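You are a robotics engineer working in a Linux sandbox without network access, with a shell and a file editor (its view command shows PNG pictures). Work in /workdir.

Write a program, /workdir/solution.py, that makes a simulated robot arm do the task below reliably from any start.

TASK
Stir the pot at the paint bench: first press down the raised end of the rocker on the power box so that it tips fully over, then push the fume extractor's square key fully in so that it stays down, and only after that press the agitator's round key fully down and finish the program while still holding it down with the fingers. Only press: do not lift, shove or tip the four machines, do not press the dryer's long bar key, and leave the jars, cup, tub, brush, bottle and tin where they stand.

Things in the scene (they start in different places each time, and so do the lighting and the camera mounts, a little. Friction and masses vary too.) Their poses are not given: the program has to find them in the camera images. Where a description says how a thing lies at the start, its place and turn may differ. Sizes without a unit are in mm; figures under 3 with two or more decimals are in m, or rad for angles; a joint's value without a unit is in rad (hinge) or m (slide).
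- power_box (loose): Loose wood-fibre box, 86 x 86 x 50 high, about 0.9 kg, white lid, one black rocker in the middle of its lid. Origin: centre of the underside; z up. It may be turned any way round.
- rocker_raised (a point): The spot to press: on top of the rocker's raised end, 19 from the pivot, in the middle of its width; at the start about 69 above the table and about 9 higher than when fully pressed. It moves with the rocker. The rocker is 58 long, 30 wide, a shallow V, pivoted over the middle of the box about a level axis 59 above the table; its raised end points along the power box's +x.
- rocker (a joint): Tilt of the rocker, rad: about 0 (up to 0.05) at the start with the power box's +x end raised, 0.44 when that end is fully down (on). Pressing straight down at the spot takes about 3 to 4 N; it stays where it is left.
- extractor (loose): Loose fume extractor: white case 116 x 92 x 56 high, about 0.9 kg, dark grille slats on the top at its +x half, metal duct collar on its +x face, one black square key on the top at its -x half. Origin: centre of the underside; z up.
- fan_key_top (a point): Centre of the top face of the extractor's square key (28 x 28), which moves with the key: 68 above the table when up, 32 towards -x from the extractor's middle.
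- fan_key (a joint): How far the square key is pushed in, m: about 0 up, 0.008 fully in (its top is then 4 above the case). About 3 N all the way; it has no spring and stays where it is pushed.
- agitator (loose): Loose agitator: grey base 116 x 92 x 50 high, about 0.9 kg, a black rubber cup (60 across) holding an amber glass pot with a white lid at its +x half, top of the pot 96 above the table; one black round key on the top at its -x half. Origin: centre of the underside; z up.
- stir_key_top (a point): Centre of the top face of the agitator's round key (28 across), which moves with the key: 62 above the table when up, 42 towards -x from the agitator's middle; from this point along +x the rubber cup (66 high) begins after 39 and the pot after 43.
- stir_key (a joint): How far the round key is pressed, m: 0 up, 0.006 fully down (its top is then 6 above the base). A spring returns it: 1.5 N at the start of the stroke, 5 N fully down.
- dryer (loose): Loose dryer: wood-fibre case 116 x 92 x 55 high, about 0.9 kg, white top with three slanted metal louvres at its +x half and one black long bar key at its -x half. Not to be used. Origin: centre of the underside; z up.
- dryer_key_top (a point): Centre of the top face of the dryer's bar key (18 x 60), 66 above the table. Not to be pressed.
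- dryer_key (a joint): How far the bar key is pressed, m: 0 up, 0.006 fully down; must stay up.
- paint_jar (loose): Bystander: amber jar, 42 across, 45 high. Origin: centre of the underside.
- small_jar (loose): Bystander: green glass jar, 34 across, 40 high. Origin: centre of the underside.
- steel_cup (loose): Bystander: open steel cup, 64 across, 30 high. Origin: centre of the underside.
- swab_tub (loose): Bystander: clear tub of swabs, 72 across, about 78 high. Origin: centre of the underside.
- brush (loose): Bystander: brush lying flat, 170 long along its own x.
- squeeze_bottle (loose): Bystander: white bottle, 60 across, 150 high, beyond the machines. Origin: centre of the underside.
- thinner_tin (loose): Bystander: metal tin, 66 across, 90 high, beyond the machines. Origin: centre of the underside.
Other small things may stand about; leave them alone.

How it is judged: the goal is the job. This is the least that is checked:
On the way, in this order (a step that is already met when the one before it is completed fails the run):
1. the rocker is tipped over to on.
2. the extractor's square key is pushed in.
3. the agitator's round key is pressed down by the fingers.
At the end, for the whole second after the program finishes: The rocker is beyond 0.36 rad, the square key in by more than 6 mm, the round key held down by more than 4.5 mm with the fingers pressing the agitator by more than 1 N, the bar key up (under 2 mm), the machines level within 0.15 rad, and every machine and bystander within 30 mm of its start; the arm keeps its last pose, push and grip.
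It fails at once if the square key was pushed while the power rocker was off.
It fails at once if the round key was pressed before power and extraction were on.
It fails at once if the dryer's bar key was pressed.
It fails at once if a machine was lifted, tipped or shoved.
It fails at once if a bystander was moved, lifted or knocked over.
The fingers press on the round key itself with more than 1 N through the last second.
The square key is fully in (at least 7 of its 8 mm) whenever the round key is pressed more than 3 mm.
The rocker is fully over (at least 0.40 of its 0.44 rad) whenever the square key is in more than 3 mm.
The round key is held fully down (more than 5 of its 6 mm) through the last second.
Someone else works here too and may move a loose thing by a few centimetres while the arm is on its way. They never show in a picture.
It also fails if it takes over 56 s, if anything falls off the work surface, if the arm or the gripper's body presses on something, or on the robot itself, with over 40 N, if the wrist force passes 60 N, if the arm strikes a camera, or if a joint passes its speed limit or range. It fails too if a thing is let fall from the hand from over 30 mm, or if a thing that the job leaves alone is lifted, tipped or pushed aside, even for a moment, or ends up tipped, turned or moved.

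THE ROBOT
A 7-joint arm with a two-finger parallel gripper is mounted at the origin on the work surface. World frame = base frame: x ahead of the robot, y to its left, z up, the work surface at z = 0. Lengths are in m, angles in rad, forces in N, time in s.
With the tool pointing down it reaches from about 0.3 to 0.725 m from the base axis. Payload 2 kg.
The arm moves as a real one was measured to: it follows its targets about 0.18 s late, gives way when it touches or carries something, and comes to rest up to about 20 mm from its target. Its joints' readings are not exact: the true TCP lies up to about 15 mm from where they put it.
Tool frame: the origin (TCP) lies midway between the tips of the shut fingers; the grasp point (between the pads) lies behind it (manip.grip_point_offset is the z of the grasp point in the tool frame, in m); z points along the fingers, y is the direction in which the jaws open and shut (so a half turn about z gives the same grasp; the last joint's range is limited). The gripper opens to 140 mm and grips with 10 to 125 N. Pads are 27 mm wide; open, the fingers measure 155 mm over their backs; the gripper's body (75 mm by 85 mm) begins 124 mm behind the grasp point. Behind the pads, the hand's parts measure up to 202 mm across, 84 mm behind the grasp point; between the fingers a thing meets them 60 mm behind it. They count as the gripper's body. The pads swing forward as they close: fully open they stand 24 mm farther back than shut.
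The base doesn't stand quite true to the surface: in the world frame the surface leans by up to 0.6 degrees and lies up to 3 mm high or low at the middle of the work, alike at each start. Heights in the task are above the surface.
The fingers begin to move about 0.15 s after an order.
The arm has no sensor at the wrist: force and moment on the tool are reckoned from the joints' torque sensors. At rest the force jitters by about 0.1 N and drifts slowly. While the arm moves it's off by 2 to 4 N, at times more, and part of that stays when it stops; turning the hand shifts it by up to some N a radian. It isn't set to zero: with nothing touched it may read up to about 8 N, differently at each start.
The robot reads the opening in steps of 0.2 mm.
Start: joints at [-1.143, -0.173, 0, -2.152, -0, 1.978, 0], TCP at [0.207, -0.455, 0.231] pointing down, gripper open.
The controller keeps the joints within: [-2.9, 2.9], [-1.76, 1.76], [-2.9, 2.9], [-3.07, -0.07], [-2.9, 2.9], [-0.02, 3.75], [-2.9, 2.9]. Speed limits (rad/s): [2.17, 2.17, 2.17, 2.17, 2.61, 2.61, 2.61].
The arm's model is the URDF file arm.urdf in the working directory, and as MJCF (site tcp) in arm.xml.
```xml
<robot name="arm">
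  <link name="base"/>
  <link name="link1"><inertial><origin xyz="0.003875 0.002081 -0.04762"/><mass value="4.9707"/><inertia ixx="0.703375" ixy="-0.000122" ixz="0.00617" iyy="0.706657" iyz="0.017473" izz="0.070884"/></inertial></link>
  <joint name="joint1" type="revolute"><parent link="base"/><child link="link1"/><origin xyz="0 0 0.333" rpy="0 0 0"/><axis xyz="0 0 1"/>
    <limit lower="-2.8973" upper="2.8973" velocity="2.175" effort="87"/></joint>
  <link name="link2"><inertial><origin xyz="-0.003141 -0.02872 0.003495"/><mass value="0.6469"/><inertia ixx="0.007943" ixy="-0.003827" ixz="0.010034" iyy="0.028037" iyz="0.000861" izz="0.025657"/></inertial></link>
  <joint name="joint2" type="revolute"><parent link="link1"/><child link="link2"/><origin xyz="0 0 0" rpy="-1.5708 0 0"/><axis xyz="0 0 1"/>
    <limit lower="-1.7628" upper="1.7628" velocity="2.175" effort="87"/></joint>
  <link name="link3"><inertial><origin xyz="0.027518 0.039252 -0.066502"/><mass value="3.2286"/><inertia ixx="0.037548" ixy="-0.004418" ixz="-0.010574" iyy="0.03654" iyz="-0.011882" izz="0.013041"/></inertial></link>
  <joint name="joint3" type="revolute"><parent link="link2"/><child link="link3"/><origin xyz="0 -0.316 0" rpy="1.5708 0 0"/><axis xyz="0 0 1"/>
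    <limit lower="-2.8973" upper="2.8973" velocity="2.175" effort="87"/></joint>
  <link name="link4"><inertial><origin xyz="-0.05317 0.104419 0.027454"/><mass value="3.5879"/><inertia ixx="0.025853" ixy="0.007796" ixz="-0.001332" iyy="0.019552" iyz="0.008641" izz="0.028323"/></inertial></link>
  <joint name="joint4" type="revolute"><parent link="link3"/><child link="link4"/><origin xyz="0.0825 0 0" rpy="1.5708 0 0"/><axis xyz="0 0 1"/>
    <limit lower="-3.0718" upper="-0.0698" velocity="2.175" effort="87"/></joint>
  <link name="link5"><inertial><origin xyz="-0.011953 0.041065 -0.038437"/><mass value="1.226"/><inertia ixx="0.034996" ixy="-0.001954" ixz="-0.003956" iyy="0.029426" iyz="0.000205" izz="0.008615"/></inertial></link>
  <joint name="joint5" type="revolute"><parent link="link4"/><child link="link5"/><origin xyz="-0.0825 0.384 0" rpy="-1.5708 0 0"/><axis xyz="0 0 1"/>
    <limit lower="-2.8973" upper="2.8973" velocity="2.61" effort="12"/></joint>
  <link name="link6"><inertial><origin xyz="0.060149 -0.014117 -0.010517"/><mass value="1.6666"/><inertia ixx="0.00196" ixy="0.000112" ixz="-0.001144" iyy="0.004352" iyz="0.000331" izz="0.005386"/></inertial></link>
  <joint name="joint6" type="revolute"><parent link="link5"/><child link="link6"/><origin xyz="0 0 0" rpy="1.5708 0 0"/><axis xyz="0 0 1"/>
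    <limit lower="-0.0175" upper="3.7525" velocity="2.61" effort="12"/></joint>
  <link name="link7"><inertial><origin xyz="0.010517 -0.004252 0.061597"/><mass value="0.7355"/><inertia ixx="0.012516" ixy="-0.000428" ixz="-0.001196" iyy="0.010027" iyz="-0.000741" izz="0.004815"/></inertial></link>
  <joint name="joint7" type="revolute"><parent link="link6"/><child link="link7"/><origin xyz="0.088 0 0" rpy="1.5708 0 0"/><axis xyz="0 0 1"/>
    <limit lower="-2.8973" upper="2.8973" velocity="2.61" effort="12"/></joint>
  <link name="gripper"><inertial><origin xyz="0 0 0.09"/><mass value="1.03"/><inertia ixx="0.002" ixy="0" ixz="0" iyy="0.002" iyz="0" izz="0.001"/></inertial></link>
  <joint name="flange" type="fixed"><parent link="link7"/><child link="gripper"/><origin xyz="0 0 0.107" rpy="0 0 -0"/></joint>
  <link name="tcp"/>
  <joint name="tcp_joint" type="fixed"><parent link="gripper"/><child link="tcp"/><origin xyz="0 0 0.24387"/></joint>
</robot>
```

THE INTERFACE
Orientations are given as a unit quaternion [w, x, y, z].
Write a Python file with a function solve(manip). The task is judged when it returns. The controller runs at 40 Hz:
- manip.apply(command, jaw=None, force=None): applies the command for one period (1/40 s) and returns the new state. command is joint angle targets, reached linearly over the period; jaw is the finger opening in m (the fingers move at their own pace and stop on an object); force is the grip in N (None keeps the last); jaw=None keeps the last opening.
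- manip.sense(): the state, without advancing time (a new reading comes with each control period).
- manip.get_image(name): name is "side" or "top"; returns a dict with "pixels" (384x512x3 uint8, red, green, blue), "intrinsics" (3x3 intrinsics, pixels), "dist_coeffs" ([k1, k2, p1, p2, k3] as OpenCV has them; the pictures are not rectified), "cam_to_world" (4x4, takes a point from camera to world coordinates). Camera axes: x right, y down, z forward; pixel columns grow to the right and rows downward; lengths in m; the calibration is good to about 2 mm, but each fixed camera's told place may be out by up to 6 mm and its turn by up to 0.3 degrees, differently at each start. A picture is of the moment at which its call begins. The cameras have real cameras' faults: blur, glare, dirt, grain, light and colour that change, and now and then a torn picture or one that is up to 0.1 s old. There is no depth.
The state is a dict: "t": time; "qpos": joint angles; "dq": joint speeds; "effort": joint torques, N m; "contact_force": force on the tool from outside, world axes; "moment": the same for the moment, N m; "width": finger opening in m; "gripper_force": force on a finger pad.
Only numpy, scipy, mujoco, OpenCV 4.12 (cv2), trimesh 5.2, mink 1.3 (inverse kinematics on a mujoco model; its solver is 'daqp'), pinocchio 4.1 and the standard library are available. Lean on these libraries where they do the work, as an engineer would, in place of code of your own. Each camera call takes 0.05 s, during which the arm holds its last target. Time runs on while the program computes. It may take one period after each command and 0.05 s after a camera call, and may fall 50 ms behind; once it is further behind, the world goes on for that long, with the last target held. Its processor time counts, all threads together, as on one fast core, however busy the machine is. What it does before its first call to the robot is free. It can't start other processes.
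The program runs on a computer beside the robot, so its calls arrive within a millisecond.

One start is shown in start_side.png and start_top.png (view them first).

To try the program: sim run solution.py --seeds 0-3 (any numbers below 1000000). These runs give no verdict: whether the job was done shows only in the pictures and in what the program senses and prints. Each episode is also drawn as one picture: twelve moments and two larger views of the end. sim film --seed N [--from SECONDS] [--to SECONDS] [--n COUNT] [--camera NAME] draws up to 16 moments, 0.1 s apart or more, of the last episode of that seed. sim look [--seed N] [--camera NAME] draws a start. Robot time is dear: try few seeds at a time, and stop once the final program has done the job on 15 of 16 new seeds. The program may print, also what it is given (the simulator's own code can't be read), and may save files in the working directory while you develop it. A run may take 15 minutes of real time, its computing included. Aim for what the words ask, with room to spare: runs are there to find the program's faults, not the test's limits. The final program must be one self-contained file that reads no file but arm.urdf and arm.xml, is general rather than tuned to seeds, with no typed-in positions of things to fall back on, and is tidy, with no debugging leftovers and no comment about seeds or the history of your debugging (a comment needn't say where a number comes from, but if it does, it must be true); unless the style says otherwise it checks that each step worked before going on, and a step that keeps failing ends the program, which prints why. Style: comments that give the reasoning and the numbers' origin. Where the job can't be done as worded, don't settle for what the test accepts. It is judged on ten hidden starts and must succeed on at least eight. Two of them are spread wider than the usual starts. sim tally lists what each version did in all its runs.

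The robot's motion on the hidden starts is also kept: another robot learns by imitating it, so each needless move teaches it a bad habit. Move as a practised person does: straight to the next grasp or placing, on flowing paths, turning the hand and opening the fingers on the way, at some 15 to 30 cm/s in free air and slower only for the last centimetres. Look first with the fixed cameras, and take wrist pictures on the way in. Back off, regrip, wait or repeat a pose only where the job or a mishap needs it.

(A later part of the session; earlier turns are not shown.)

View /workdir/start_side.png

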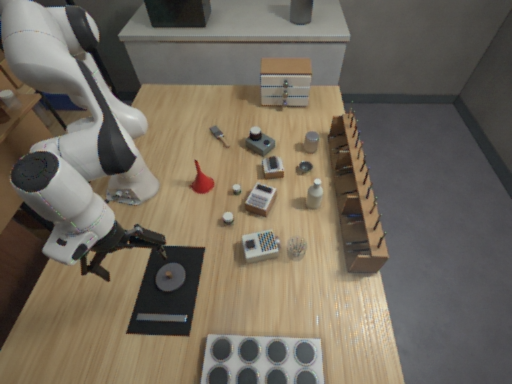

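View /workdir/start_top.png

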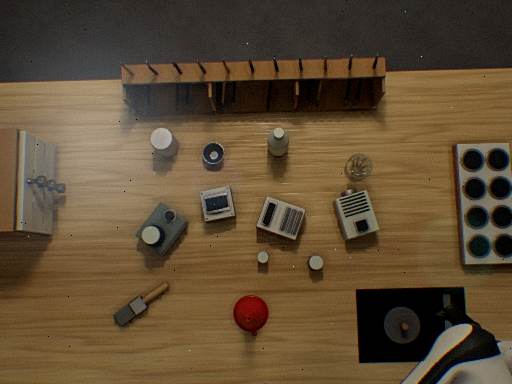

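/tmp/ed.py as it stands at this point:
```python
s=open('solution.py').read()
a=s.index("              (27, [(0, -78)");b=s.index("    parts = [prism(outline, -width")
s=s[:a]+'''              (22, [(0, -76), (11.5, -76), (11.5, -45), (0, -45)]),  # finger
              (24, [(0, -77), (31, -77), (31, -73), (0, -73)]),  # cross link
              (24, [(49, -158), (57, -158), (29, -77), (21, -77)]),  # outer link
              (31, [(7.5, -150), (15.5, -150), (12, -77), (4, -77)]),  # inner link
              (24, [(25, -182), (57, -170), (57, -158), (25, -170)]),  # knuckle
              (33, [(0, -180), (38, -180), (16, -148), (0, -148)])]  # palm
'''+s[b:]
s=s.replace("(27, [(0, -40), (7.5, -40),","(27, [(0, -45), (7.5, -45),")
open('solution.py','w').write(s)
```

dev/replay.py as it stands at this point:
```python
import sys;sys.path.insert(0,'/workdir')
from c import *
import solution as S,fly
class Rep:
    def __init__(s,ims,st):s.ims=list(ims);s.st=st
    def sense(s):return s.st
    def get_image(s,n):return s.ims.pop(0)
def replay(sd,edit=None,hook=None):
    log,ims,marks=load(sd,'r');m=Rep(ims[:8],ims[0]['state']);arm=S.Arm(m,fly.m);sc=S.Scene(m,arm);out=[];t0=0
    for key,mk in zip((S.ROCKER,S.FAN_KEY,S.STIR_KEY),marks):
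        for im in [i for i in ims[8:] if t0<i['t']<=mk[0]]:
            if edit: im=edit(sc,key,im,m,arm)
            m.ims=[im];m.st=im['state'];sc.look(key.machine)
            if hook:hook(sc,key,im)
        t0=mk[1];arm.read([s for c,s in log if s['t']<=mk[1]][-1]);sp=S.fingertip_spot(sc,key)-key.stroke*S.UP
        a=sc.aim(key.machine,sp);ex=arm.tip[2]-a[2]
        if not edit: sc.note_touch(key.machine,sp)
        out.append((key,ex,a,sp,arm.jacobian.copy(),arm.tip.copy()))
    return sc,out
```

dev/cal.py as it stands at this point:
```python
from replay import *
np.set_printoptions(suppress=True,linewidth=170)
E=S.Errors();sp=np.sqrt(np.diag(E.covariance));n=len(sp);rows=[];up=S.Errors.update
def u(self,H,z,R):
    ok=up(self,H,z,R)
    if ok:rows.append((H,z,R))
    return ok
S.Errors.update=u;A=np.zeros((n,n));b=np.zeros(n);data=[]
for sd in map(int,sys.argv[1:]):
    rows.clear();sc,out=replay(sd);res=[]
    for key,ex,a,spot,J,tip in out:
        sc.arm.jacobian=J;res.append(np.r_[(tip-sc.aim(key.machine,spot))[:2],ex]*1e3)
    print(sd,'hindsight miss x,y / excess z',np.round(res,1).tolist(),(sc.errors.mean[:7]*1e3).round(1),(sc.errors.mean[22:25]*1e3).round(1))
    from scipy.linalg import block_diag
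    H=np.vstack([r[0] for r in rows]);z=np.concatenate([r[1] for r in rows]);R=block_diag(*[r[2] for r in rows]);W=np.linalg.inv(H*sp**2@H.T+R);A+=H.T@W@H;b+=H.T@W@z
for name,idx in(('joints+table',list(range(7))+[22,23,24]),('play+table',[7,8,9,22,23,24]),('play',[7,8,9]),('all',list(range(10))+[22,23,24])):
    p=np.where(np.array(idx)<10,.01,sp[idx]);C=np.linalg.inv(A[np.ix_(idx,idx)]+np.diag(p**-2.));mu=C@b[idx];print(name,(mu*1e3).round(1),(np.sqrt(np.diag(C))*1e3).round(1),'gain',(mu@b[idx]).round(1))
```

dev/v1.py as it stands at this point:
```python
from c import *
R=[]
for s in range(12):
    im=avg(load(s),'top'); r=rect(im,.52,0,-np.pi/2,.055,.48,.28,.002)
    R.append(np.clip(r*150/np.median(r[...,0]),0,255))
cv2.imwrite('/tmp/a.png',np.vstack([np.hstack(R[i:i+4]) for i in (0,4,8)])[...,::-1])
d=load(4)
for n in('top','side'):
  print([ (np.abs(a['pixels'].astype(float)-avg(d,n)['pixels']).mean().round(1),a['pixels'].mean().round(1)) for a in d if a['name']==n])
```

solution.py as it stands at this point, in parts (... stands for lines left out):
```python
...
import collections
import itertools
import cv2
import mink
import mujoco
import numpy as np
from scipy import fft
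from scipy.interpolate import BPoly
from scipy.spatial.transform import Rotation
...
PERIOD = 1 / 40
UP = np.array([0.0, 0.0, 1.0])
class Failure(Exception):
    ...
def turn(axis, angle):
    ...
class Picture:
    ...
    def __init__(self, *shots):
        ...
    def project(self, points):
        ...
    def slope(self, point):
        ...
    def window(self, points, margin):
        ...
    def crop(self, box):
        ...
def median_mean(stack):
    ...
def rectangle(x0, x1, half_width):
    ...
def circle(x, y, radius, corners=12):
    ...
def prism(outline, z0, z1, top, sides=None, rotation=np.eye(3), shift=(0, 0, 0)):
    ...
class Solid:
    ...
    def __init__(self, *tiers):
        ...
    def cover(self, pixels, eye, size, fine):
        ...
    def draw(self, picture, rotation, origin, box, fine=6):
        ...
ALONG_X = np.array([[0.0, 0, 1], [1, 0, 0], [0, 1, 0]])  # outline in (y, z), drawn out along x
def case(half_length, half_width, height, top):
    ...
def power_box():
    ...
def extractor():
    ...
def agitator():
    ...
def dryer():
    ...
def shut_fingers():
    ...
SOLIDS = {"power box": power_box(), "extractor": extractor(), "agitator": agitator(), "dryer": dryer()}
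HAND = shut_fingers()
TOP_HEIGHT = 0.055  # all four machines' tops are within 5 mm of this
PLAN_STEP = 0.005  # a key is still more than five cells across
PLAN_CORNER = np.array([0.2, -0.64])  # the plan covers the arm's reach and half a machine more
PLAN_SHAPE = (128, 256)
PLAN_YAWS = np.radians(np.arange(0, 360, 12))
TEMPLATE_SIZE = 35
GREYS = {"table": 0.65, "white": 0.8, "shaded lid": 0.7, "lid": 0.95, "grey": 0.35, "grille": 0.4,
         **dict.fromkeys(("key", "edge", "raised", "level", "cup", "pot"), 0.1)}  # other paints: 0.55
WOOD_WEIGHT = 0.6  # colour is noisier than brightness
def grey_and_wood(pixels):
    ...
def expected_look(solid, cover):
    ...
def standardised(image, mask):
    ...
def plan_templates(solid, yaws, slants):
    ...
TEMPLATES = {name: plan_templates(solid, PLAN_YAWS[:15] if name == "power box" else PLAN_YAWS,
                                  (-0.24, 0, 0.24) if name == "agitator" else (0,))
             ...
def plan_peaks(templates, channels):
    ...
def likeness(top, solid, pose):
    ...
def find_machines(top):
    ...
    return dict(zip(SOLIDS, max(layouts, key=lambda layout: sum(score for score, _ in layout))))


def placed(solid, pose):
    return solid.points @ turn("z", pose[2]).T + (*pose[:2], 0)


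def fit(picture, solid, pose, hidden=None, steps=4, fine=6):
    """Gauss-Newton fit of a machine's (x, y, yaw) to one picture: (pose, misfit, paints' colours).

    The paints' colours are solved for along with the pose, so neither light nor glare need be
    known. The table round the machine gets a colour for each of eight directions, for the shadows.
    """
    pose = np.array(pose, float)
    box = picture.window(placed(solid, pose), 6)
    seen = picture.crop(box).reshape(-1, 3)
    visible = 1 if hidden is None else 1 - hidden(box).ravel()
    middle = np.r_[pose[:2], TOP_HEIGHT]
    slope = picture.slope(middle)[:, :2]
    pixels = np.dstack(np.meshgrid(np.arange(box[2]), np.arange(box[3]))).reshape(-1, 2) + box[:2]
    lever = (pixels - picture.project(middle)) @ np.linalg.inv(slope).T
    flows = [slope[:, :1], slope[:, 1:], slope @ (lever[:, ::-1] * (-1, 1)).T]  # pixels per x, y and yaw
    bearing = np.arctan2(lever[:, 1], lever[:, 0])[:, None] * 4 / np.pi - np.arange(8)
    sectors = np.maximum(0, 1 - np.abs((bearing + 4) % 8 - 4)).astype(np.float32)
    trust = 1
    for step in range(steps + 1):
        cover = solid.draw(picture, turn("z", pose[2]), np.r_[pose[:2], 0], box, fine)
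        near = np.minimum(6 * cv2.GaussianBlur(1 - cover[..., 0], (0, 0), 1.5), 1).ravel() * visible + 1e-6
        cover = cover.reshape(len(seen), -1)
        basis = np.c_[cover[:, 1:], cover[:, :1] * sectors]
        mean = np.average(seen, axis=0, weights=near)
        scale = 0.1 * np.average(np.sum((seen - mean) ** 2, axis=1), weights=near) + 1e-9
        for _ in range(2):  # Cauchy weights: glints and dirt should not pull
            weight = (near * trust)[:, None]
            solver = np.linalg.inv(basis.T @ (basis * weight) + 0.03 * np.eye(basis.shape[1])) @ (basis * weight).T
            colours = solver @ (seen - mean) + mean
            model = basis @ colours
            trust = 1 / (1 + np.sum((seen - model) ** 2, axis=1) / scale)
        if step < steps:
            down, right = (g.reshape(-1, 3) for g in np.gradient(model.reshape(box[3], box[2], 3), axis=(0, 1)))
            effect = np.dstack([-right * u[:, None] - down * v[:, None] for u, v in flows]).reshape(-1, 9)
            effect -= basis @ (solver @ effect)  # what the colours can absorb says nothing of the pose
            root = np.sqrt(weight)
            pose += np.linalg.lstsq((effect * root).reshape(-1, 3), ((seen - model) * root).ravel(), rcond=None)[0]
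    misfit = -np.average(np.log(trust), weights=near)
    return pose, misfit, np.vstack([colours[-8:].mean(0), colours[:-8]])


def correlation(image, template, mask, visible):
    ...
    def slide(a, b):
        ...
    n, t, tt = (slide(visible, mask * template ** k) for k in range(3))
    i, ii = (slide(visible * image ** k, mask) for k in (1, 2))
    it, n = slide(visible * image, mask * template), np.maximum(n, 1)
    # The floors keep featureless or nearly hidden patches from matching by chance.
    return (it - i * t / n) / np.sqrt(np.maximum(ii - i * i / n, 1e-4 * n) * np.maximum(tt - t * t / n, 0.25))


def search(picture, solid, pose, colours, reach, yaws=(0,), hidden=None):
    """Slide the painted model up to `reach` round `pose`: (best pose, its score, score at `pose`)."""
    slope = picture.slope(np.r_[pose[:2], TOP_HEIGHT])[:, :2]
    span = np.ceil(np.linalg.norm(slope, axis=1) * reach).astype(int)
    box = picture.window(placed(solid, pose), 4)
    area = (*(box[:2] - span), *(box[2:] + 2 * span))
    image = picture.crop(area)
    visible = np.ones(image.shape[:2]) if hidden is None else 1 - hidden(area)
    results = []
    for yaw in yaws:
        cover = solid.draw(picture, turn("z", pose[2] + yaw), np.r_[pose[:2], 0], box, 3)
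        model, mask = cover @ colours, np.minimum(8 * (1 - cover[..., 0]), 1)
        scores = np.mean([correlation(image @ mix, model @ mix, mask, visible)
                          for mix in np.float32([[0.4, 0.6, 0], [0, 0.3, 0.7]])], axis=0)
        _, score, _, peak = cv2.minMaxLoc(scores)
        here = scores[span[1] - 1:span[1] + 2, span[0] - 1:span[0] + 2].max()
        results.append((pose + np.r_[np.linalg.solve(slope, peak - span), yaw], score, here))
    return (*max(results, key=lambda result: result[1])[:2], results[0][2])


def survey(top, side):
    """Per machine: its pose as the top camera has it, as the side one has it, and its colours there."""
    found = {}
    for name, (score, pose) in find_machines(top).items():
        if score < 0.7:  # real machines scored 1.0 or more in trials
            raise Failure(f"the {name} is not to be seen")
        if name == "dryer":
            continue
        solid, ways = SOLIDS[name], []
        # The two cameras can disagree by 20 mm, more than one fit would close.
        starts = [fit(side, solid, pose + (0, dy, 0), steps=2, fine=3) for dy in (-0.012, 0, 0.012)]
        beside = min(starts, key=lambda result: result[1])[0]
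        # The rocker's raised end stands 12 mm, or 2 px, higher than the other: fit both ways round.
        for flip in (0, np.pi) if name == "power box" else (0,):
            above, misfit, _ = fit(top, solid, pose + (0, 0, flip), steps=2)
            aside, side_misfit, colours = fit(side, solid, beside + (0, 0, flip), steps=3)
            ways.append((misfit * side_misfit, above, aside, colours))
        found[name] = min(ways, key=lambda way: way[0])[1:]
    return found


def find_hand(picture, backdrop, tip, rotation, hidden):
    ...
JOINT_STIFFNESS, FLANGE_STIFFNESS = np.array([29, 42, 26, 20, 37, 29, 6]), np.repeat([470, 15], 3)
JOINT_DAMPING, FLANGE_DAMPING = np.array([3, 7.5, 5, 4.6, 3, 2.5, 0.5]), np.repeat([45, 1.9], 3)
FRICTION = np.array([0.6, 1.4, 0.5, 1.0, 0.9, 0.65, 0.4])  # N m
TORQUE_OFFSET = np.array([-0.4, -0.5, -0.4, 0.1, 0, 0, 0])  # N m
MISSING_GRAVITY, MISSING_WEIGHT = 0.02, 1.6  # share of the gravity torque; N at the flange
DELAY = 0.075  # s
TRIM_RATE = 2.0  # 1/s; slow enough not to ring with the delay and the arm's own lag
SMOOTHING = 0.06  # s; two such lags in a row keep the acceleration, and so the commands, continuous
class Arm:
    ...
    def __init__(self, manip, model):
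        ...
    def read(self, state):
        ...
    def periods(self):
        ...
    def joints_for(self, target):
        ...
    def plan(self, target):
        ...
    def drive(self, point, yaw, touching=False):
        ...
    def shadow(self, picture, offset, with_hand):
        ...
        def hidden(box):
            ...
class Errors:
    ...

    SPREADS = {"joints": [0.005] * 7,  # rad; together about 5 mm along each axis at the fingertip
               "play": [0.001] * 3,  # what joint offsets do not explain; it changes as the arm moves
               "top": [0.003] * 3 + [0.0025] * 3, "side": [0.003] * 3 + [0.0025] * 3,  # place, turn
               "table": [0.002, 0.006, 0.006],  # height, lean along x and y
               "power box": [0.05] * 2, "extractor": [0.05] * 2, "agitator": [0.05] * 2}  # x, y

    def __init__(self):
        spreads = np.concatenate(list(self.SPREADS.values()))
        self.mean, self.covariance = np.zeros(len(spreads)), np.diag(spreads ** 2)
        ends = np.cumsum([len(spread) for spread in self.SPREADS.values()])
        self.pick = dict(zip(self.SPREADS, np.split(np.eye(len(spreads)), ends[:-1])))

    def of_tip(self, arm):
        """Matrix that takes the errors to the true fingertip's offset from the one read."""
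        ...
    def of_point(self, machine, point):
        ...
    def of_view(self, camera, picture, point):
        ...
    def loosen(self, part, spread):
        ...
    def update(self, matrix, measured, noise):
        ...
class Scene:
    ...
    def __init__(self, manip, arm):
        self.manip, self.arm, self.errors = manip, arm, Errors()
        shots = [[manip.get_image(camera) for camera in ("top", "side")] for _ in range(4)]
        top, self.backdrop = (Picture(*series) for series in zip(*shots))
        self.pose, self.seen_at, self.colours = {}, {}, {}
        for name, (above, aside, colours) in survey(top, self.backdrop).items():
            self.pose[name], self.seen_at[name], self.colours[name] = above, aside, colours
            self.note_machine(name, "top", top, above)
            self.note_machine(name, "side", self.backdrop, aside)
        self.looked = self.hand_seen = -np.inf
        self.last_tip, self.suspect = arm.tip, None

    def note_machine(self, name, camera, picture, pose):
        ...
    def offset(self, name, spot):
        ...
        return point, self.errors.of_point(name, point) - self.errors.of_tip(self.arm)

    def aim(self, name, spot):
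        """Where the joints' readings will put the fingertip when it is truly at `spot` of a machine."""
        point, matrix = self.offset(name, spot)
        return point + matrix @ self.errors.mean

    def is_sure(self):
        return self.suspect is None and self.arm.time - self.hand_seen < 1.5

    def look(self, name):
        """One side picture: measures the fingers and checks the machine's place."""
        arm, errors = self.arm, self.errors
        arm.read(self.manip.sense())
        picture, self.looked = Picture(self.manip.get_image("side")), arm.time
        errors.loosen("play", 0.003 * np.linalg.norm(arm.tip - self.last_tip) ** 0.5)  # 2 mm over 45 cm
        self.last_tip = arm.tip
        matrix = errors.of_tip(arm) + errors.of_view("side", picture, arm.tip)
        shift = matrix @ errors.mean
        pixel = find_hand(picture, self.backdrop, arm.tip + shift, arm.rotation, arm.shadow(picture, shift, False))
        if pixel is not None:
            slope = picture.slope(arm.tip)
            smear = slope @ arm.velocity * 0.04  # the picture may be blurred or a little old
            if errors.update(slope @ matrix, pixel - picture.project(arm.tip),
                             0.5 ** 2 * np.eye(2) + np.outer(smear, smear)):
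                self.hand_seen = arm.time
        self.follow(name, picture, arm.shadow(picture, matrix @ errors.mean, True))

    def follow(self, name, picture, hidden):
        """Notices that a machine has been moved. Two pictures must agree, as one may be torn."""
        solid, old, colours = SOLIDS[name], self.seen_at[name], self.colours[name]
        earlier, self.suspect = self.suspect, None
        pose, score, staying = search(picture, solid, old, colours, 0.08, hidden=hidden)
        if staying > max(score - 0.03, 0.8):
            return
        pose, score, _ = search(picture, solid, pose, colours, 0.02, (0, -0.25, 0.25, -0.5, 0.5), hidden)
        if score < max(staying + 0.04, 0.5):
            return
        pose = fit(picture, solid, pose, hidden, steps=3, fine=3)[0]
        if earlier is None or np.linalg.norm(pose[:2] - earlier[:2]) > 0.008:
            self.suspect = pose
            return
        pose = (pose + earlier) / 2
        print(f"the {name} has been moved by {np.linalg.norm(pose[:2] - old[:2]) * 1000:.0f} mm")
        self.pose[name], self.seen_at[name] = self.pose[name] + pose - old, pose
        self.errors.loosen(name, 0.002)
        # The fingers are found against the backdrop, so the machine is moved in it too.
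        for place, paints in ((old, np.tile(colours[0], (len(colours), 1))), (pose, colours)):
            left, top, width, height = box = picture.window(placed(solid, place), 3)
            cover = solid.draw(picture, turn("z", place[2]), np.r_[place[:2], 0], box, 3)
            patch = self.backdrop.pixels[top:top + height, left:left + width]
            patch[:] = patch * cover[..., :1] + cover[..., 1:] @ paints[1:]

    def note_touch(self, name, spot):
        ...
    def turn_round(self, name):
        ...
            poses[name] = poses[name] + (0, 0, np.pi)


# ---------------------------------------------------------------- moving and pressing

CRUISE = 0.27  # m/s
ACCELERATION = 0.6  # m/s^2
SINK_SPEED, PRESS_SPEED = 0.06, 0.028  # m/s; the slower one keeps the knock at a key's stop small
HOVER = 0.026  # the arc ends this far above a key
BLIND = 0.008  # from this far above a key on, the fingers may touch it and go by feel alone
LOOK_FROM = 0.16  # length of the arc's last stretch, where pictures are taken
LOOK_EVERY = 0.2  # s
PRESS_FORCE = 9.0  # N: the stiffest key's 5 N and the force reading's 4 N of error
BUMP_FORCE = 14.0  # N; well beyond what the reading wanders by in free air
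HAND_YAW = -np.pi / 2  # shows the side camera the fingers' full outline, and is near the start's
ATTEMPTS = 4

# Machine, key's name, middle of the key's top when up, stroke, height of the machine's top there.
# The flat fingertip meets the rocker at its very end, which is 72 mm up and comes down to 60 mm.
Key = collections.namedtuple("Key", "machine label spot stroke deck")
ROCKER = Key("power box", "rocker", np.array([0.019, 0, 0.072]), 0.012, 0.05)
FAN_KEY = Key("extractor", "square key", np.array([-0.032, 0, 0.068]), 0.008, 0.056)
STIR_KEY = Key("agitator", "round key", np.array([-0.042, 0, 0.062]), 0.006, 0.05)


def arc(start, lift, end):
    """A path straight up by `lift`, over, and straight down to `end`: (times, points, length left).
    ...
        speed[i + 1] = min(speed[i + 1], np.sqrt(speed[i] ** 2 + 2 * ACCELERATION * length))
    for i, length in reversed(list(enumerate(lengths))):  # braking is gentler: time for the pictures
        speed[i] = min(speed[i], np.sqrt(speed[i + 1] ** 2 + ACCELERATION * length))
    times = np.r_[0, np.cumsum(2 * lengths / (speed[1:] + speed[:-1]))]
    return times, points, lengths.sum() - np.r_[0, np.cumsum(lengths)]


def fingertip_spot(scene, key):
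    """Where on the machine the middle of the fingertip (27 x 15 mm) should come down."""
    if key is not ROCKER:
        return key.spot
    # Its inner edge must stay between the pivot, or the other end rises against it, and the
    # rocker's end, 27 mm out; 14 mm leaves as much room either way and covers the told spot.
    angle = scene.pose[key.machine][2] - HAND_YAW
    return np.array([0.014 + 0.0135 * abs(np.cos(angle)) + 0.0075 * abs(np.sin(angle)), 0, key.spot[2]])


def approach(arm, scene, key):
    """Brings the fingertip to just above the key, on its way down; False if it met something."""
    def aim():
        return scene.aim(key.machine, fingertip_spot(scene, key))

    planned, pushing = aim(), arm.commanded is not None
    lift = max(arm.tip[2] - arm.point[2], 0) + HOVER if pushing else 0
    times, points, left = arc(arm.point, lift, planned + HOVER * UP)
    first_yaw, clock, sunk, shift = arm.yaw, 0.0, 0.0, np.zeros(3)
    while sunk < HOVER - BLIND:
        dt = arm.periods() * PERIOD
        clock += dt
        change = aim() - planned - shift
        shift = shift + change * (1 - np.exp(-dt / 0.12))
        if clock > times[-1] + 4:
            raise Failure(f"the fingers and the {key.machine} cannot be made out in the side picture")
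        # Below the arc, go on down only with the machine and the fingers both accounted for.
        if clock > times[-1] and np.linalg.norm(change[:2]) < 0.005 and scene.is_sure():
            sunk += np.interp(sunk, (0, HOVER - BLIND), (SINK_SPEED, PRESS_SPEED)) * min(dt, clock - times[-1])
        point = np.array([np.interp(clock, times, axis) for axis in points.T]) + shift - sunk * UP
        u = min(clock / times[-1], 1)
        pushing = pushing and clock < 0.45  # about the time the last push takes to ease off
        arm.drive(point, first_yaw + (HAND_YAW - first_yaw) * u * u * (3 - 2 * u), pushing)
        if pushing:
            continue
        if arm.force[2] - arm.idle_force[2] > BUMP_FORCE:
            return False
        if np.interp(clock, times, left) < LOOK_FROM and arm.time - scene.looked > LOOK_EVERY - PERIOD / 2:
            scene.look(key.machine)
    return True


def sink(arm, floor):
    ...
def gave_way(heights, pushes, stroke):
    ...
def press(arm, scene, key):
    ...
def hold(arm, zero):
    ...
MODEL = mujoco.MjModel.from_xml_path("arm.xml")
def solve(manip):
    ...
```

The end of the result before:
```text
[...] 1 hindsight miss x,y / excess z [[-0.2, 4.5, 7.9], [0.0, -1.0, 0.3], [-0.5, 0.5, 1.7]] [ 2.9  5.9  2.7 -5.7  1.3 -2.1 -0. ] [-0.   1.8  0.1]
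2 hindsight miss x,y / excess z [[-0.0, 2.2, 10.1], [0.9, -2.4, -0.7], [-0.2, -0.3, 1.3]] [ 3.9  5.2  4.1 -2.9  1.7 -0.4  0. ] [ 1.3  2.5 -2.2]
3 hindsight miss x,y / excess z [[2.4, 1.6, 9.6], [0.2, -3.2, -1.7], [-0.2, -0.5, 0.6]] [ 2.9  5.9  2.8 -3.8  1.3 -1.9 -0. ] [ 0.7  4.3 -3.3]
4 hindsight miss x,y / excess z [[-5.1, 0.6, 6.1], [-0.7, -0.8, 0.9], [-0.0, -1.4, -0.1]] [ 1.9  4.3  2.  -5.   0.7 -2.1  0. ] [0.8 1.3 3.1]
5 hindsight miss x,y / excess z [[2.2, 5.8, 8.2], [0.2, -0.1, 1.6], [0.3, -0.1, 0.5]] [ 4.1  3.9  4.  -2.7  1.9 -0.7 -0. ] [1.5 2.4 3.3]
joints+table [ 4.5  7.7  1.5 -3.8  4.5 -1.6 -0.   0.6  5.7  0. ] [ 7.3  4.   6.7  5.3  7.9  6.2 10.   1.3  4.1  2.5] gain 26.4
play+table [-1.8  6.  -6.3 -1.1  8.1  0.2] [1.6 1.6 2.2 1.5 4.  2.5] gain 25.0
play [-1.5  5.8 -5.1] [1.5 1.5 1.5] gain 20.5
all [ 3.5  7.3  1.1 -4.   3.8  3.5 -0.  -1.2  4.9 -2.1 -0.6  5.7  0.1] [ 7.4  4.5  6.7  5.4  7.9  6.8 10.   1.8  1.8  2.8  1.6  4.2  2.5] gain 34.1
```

```bash
cd /workdir; cat > /tmp/ed.py <<'E'
s=open('solution.py').read()
s=s.replace('''  # x, y

    def __init__(self):''','''  # x, y
    # What the pictures and touches of trial runs had in common: this arm's usual joint offsets
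    # (they put the fingertip some 7 mm low) and this table's lean. Only a first guess.
    USUAL = {"joints": [0.004, 0.007, 0.002, -0.004, 0.004, -0.0015, 0], "table": [0.0005, 0.005, 0]}

    def __init__(self):''')
s=s.replace("self.mean, self.covariance = np.zeros(len(spreads)), np.diag(spreads ** 2)\n","self.covariance = np.diag(spreads ** 2)\n")
s=s.replace("""ends[:-1])))
""","""ends[:-1])))
        self.mean = sum(values @ self.pick[part] for part, values in self.USUAL.items())
""")
open('solution.py','w').write(s)
E
python /tmp/ed.py
cat > dev/mv.py <<'E'
from replay import *
import time
from multiprocessing import Pool
np.set_printoptions(suppress=True,linewidth=170)
def one(sd):
    rng=np.random.default_rng(sd);L=[];T=[];fp=[]
    def hook(sc,key,im):
        n=key.machine;fp.append(sc.suspect is not None);true=sc.seen_at[n].copy();keep=(sc.suspect,);pic=S.Picture(im);arm=sc.arm
        hid=arm.shadow(pic,(sc.errors.of_tip(arm)+sc.errors.of_view('side',pic,arm.tip))@sc.errors.mean,True);e=[]
        for k in range(3):
            a=rng.uniform(0,6.3);r=rng.uniform(.015,.055);sc.seen_at[n]=true+(r*np.cos(a),r*np.sin(a),rng.uniform(-.45,.45));sc.suspect=None
            t=time.process_time();sc.follow(n,pic,hid);T.append(time.process_time()-t)
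            f=lambda p:(S.turn('z',p[2])@key.spot)[:2]+p[:2]
            e.append(99 if sc.suspect is None else int(np.linalg.norm(f(sc.suspect)-f(true))*1e3+.5))
        sc.seen_at[n]=true;sc.suspect=keep[0];L.append((n[0],max(e)))
    replay(sd,hook=hook);return f'{sd} '+' '.join(f'{a}{b}' for a,b in L)+f' time {np.mean(T):.3f} false suspects {sum(fp)}'
with Pool(4) as P: print('\n'.join(P.map(one,map(int,sys.argv[1:]))))
E
export OMP_NUM_THREADS=1; python dev/cal.py 0 1 2 3 4 5 | cut -c1-100| head -6; python dev/mv.py 0 1 2 3 4 5
```

```text
0 hindsight miss x,y / excess z [[3.1, 8.4, 2.1], [1.5, 1.0, -0.6], [-0.1, 0.2, 1.9]] [ 3.8  7.7  1.
1 hindsight miss x,y / excess z [[0.2, 4.8, 2.5], [-0.3, -1.3, 0.2], [-0.7, 0.5, 0.4]] [ 4.1  8.6  1
2 hindsight miss x,y / excess z [[0.6, 2.8, 4.1], [1.1, -2.4, -0.5], [-0.5, -0.6, 0.5]] [ 5.5  7.7  
3 hindsight miss x,y / excess z [[3.0, 2.3, 3.2], [0.3, -3.4, -1.0], [-0.5, -0.7, -0.0]] [ 4.7  7.8 
4 hindsight miss x,y / excess z [[-4.4, 1.4, 1.2], [-0.8, -0.4, 0.2], [-0.3, -1.2, -0.6]] [ 3.4  7.5
5 hindsight miss x,y / excess z [[1.2, 5.3, 3.4], [-0.0, -0.1, 0.9], [0.2, 0.0, 0.4]] [ 5.6  6.5  3.
0 p2 p2 p3 p2 p2 p2 p2 e2 e1 e1 e2 e1 e3 e99 a14 a9 a10 a4 a6 a10 a6 time 0.083 false suspects 0
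1 p1 p1 p1 p1 p1 p0 p0 e2 e56 e2 e1 e1 e2 e2 a1 a2 a2 a1 a1 a3 a2 time 0.091 false suspects 0
2 p1 p1 p1 p1 p1 p1 p1 e1 e1 e1 e1 e1 e1 e1 a4 a6 a6 a6 a3 a61 a6 time 0.080 false suspects 0
3 p1 p2 p1 p1 p1 p1 p1 e1 e1 e1 e1 e0 e1 e1 a2 a3 a5 a3 a2 a5 a8 time 0.081 false suspects 0
4 p1 p0 p1 p1 p1 p2 p3 e2 e2 e1 e2 e4 e99 e5 a34 a32 a1 a2 a1 a20 a24 time 0.081 false suspects 2
5 p2 p1 p1 p1 p0 p2 p1 e1 e1 e1 e1 e1 e1 e1 a3 a3 a6 a3 a2 a6 a3 time 0.085 false suspects 0
```

```bash
cd /workdir; cat > dev/v10.py <<'E'
from replay import *
rows=[]
for a in sys.argv[1:]:
    L=[]
    def hook(sc,key,im):
        if key.machine[0]!=a[0]:return
        n=key.machine;pic=S.Picture(im);arm=sc.arm;p=sc.seen_at[n]
        hid=arm.shadow(pic,(sc.errors.of_tip(arm)+sc.errors.of_view('side',pic,arm.tip))@sc.errors.mean,True)
        u=pic.project(np.r_[p[:2],.05]).astype(int);box=(u[0]-32,u[1]-36,64,64);I=pic.crop(box);g=230/np.percentile(I,97)
        I=np.clip(cv2.resize(I*g,None,fx=4,fy=4,interpolation=cv2.INTER_CUBIC),0,255).astype(np.uint8)
        cv2.drawContours(I,cv2.findContours(cv2.resize(hid(box),None,fx=4,fy=4).round().astype(np.uint8),1,1)[0],-1,(255,0,0),1)
        for q in (pic.project(S.placed(S.SOLIDS[n],p))-box[:2]+.5)*4: I[int(q[1])%256,int(q[0])%256]=(0,255,0)
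        L.append(I)
    replay(int(a[1:]),hook=hook);rows.append(np.hstack((L+[L[0]*0]*7)[:7]))
cv2.imwrite('/tmp/a.png',np.vstack(rows)[...,::-1])
E
python dev/v10.py a0 a4 a2 e0 e4
```

View /tmp/a.png

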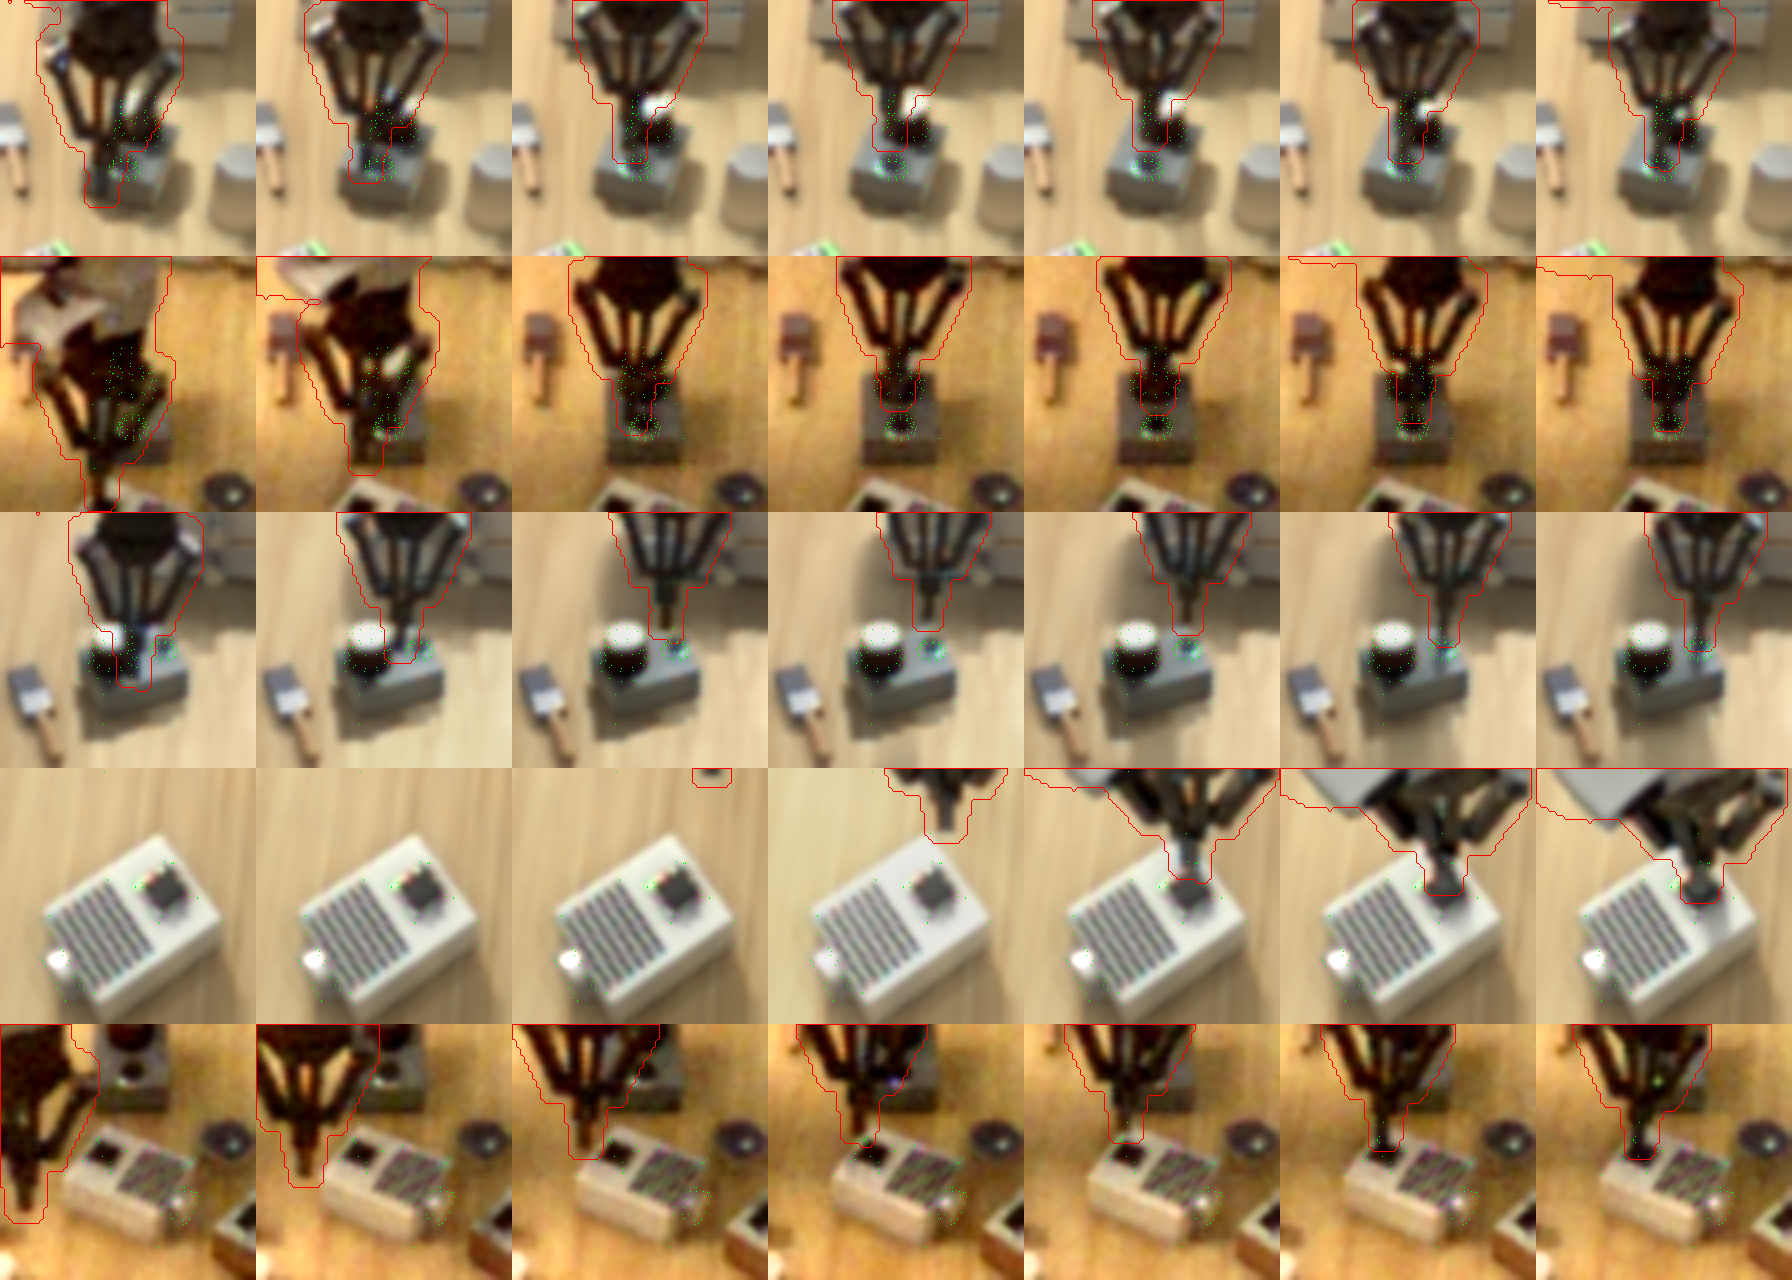

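```bash
cd /workdir; cat > /tmp/ed.py <<'E'
s=open('solution.py').read()
def rep(a,b):
    global s
    assert s.count(a)==1,a
    s=s.replace(a,b)
rep("def fit(picture, solid, pose, hidden=None, steps=4, fine=6):","def fit(picture, solid, pose, steps, fine=6, hidden=None, known=None):")
rep('''for the shadows.
    """''','''for the shadows.
    Where the arm hides much, the `known` colours of an earlier fit keep the new ones plausible.
    """''')
rep('''        for _ in range(2):  # Cauchy''','''        usual, pull = np.tile(mean, (basis.shape[1], 1)), 0.03  # pull: the pixels' worth that `usual` counts for
        if known is not None:
            usual, pull = np.vstack([known[1:], np.tile(known[0], (8, 1))]), 5
            usual = usual * mean / np.average(basis @ usual, axis=0, weights=near)
        for _ in range(2):  # Cauchy''')
rep("+ 0.03 * np.eye(basis","+ pull * np.eye(basis")
rep("colours = solver @ (seen - mean) + mean","colours = usual + solver @ (seen - basis @ usual)")
a=s.index("def search(");b=s.index("def survey(")
s=s[:a]+'''def search(picture, solid, pose, colours, hidden, turns):
    """Slides the painted model round `pose`, at each of `turns`: (best pose, its score, score at `pose`)."""
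    slope = picture.slope(np.r_[pose[:2], TOP_HEIGHT])[:, :2]
    span = np.ceil(np.linalg.norm(slope, axis=1) * 0.08).astype(int)  # "a few centimetres", with room
    box = picture.window(placed(solid, pose), 5)
    area = (*(box[:2] - span), *(box[2:] + 2 * span))
    image, visible = picture.crop(area), 1 - hidden(area)
    warm_and_cool = np.float32([[0.4, 0.6, 0], [0, 0.3, 0.7]])
    results = []
    for angle in turns:
        cover = solid.draw(picture, turn("z", pose[2] + angle), np.r_[pose[:2], 0], box, 3)
        model, mask = cover @ colours, np.minimum(8 * (1 - cover[..., 0]), 1)
        scores = np.mean([correlation(image @ mix, model @ mix, mask, visible) for mix in warm_and_cool], axis=0)
        _, score, _, peak = cv2.minMaxLoc(scores)
        here = scores[span[1] - 1:span[1] + 2, span[0] - 1:span[0] + 2].max()
        results.append((pose + np.r_[np.linalg.solve(slope, peak - span), angle], score, here))
    return (*max(results, key=lambda result: result[1])[:2], results[0][2])


'''+s[b:]
a=s.index("        earlier, self.suspect = self.suspect, None");b=s.index("        if earlier is None")
s=s[:a]+'''        box = picture.window(placed(solid, old), 0)
        outline = 1 - solid.draw(picture, turn("z", old[2]), np.r_[old[:2], 0], box, 1)[..., 0]
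        if np.average(hidden(box), weights=outline) > 0.5:
            return
        earlier, self.suspect = self.suspect, None
        # In trials a machine in its place scored 0.75 to 0.95, and no other place scored better.
        _, score, staying = search(picture, solid, old, colours, hidden, (0,))
        if staying > max(score - 0.02, 0.7):
            return
        pose, score, _ = search(picture, solid, old, colours, hidden, (0, -0.25, 0.25, -0.5, 0.5))
        if score < max(staying + 0.02, 0.5):
            return
        pose = fit(picture, solid, pose, 3, 3, hidden, colours)[0]
'''+s[b:]
rep('''    def is_sure(self):
        return self.suspect is None and self.arm.time - self.hand_seen < 1.5

''','')
rep("self.looked = self.hand_seen = -np.inf\n        self.last_tip, self.suspect = arm.tip, None","self.looked, self.last_tip = -np.inf, arm.tip\n        self.suspect = None  # a new place of the machine in hand that only one picture has shown")
rep('''            if errors.update(slope @ matrix, pixel - picture.project(arm.tip),
                             0.5 ** 2 * np.eye(2) + np.outer(smear, smear)):
                self.hand_seen = arm.time
''','''            errors.update(slope @ matrix, pixel - picture.project(arm.tip), 0.5 ** 2 * np.eye(2) + np.outer(smear, smear))
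''')
rep("np.array([0.019, 0, 0.072]), 0.012","np.array([0.019, 0, 0.072]), 0.011")
rep("which is 72 mm up and comes down to 60 mm.","which was felt 22 mm above the lid when\n# raised and 11 mm above it when down.")
a=s.index("def arc(");b=s.index("def fingertip_spot")
s=s[:a]+'''def arc(start, lift, key_top):
    """A path straight up by `lift`, over, and straight down to the key: (times, points, length left).

    The curve is a cubic Bezier one. Between keys its upright handles lift the fingers over the
    agitator's pot, the tallest thing among the machines. From the start (no `lift`) it leaves
    level, which keeps it above the clutter near the robot's base.
    """
    rise, hover = start + lift * UP, key_top + HOVER * UP
    span = np.linalg.norm((hover - rise)[:2])
    over = hover + min(0.07 + 0.08 * span, 0.01 + 0.5 * span) * UP
    leave = np.r_[rise[:2], max(over[2], rise[2])] if lift else np.r_[(2 * rise[:2] + hover[:2]) / 3, rise[2]]
    points = np.vstack([np.linspace(start, rise, 20 if lift else 0, endpoint=False),
                        BPoly(np.array([rise, leave, over, hover])[:, None], [0, 1])(np.linspace(0, 1, 150)),
                        np.linspace(hover, key_top + BLIND * UP, 12)[1:]])
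    steps = np.diff(points, axis=0)
    lengths = np.linalg.norm(steps, axis=1) + 1e-9
    left = lengths.sum() - np.r_[0, np.cumsum(lengths)]
    bend = np.linalg.norm(np.diff(steps / lengths[:, None], axis=0), axis=1) / lengths[1:]
    speed = np.r_[0, np.sqrt(1.5 * ACCELERATION / (bend + 1e-6)), CRUISE].clip(max=CRUISE)
    speed = np.minimum(speed, PRESS_SPEED + left / SETTLING)
    for i, length in enumerate(lengths):
        speed[i + 1] = min(speed[i + 1], np.sqrt(speed[i] ** 2 + 2 * ACCELERATION * length))
    for i, length in reversed(list(enumerate(lengths))):
        speed[i] = min(speed[i], np.sqrt(speed[i + 1] ** 2 + 2 * ACCELERATION * length))
    return np.r_[0, np.cumsum(2 * lengths / (speed[1:] + speed[:-1]))], points, left


'''+s[b:]
rep("SINK_SPEED, PRESS_SPEED = 0.06, 0.028  # m/s; the slower one keeps the knock at a key's stop small","PRESS_SPEED = 0.028  # m/s; keeps the knock at a key's stop under 20 N\nSETTLING = 0.4  # s; the time constant with which the arc slows to that, long enough for pictures")
rep("HOVER = 0.026  # the arc ends this far above a key","HOVER = 0.026  # below this height above a key the fingers move straight up or down")
a=s.index("    times, points, left = arc(arm.point");b=s.index("def sink(")
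s=s[:a]+'''    times, points, left = arc(arm.point, lift, planned)
    first_yaw, began, clock, shift = arm.yaw, arm.manip.sense()["t"], 0.0, np.zeros(3)
    scene.suspect = None
    while clock < times[-1]:
        dt, to_go = arm.periods() * PERIOD, np.interp(clock, times, left)
        change = aim() - planned - shift
        shift = shift + change * (1 - np.exp(-dt / 0.15))  # corrections are blended in on the way
        # If the machine has just been moved, stay above the pot's height until the aim has followed.
        unsettled = scene.suspect is not None or np.linalg.norm(change[:2]) > 0.008
        if not (unsettled and to_go < 0.05 and arm.time < began + times[-1] + 2):
            clock += dt
        point = np.array([np.interp(clock, times, axis) for axis in points.T]) + shift
        u = min(clock / times[-1], 1)
        pushing = pushing and clock < 0.45  # about the time the last push takes to ease off
        arm.drive(point, first_yaw + (HAND_YAW - first_yaw) * u * u * (3 - 2 * u), pushing)
        if not pushing and arm.force[2] - arm.idle_force[2] > BUMP_FORCE:
            return False
        # A picture halts the commands for two periods, so none is taken at full speed without need:
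        # one on leaving the last key, before the hand gets in the way, and the rest on the way in.
        since = arm.time - scene.looked
        if ((pushing and scene.looked < began) or (scene.suspect is not None and since > LOOK_EVERY / 2)
                or (to_go < LOOK_FROM and since > LOOK_EVERY - PERIOD / 2)):
            scene.look(key.machine)
    return True


'''+s[b:]
open('solution.py','w').write(s)
E
python /tmp/ed.py; export OMP_NUM_THREADS=1;  python dev/mv.py 0 1 2 3 4 5
```

```text
0 p2 p2 p3 p2 p2 p2 p1 e2 e1 e2 e2 e1 e3 e4 a99 a99 a8 a99 a6 a9 a6 time 0.092 false suspects 0
1 p1 p1 p1 p1 p0 p1 p0 e1 e2 e1 e0 e1 e1 e1 a1 a2 a2 a1 a1 a2 a2 time 0.074 false suspects 0
2 p1 p1 p1 p1 p1 p1 p1 e1 e1 e1 e1 e1 e1 e1 a3 a7 a7 a7 a4 a60 a7 time 0.077 false suspects 0
3 p1 p1 p1 p1 p2 p1 p99 e1 e1 e1 e1 e0 e0 e1 a4 a6 a3 a3 a4 a5 a7 time 0.084 false suspects 0
4 p0 p2 p1 p1 p2 p2 p99 e2 e2 e1 e1 e3 e3 e3 a99 a99 a99 a3 a1 a2 a99 time 0.068 false suspects 0
5 p1 p2 p1 p1 p1 p1 p2 e1 e1 e1 e1 e1 e99 e1 a4 a5 a7 a6 a1 a5 a3 time 0.080 false suspects 0
```

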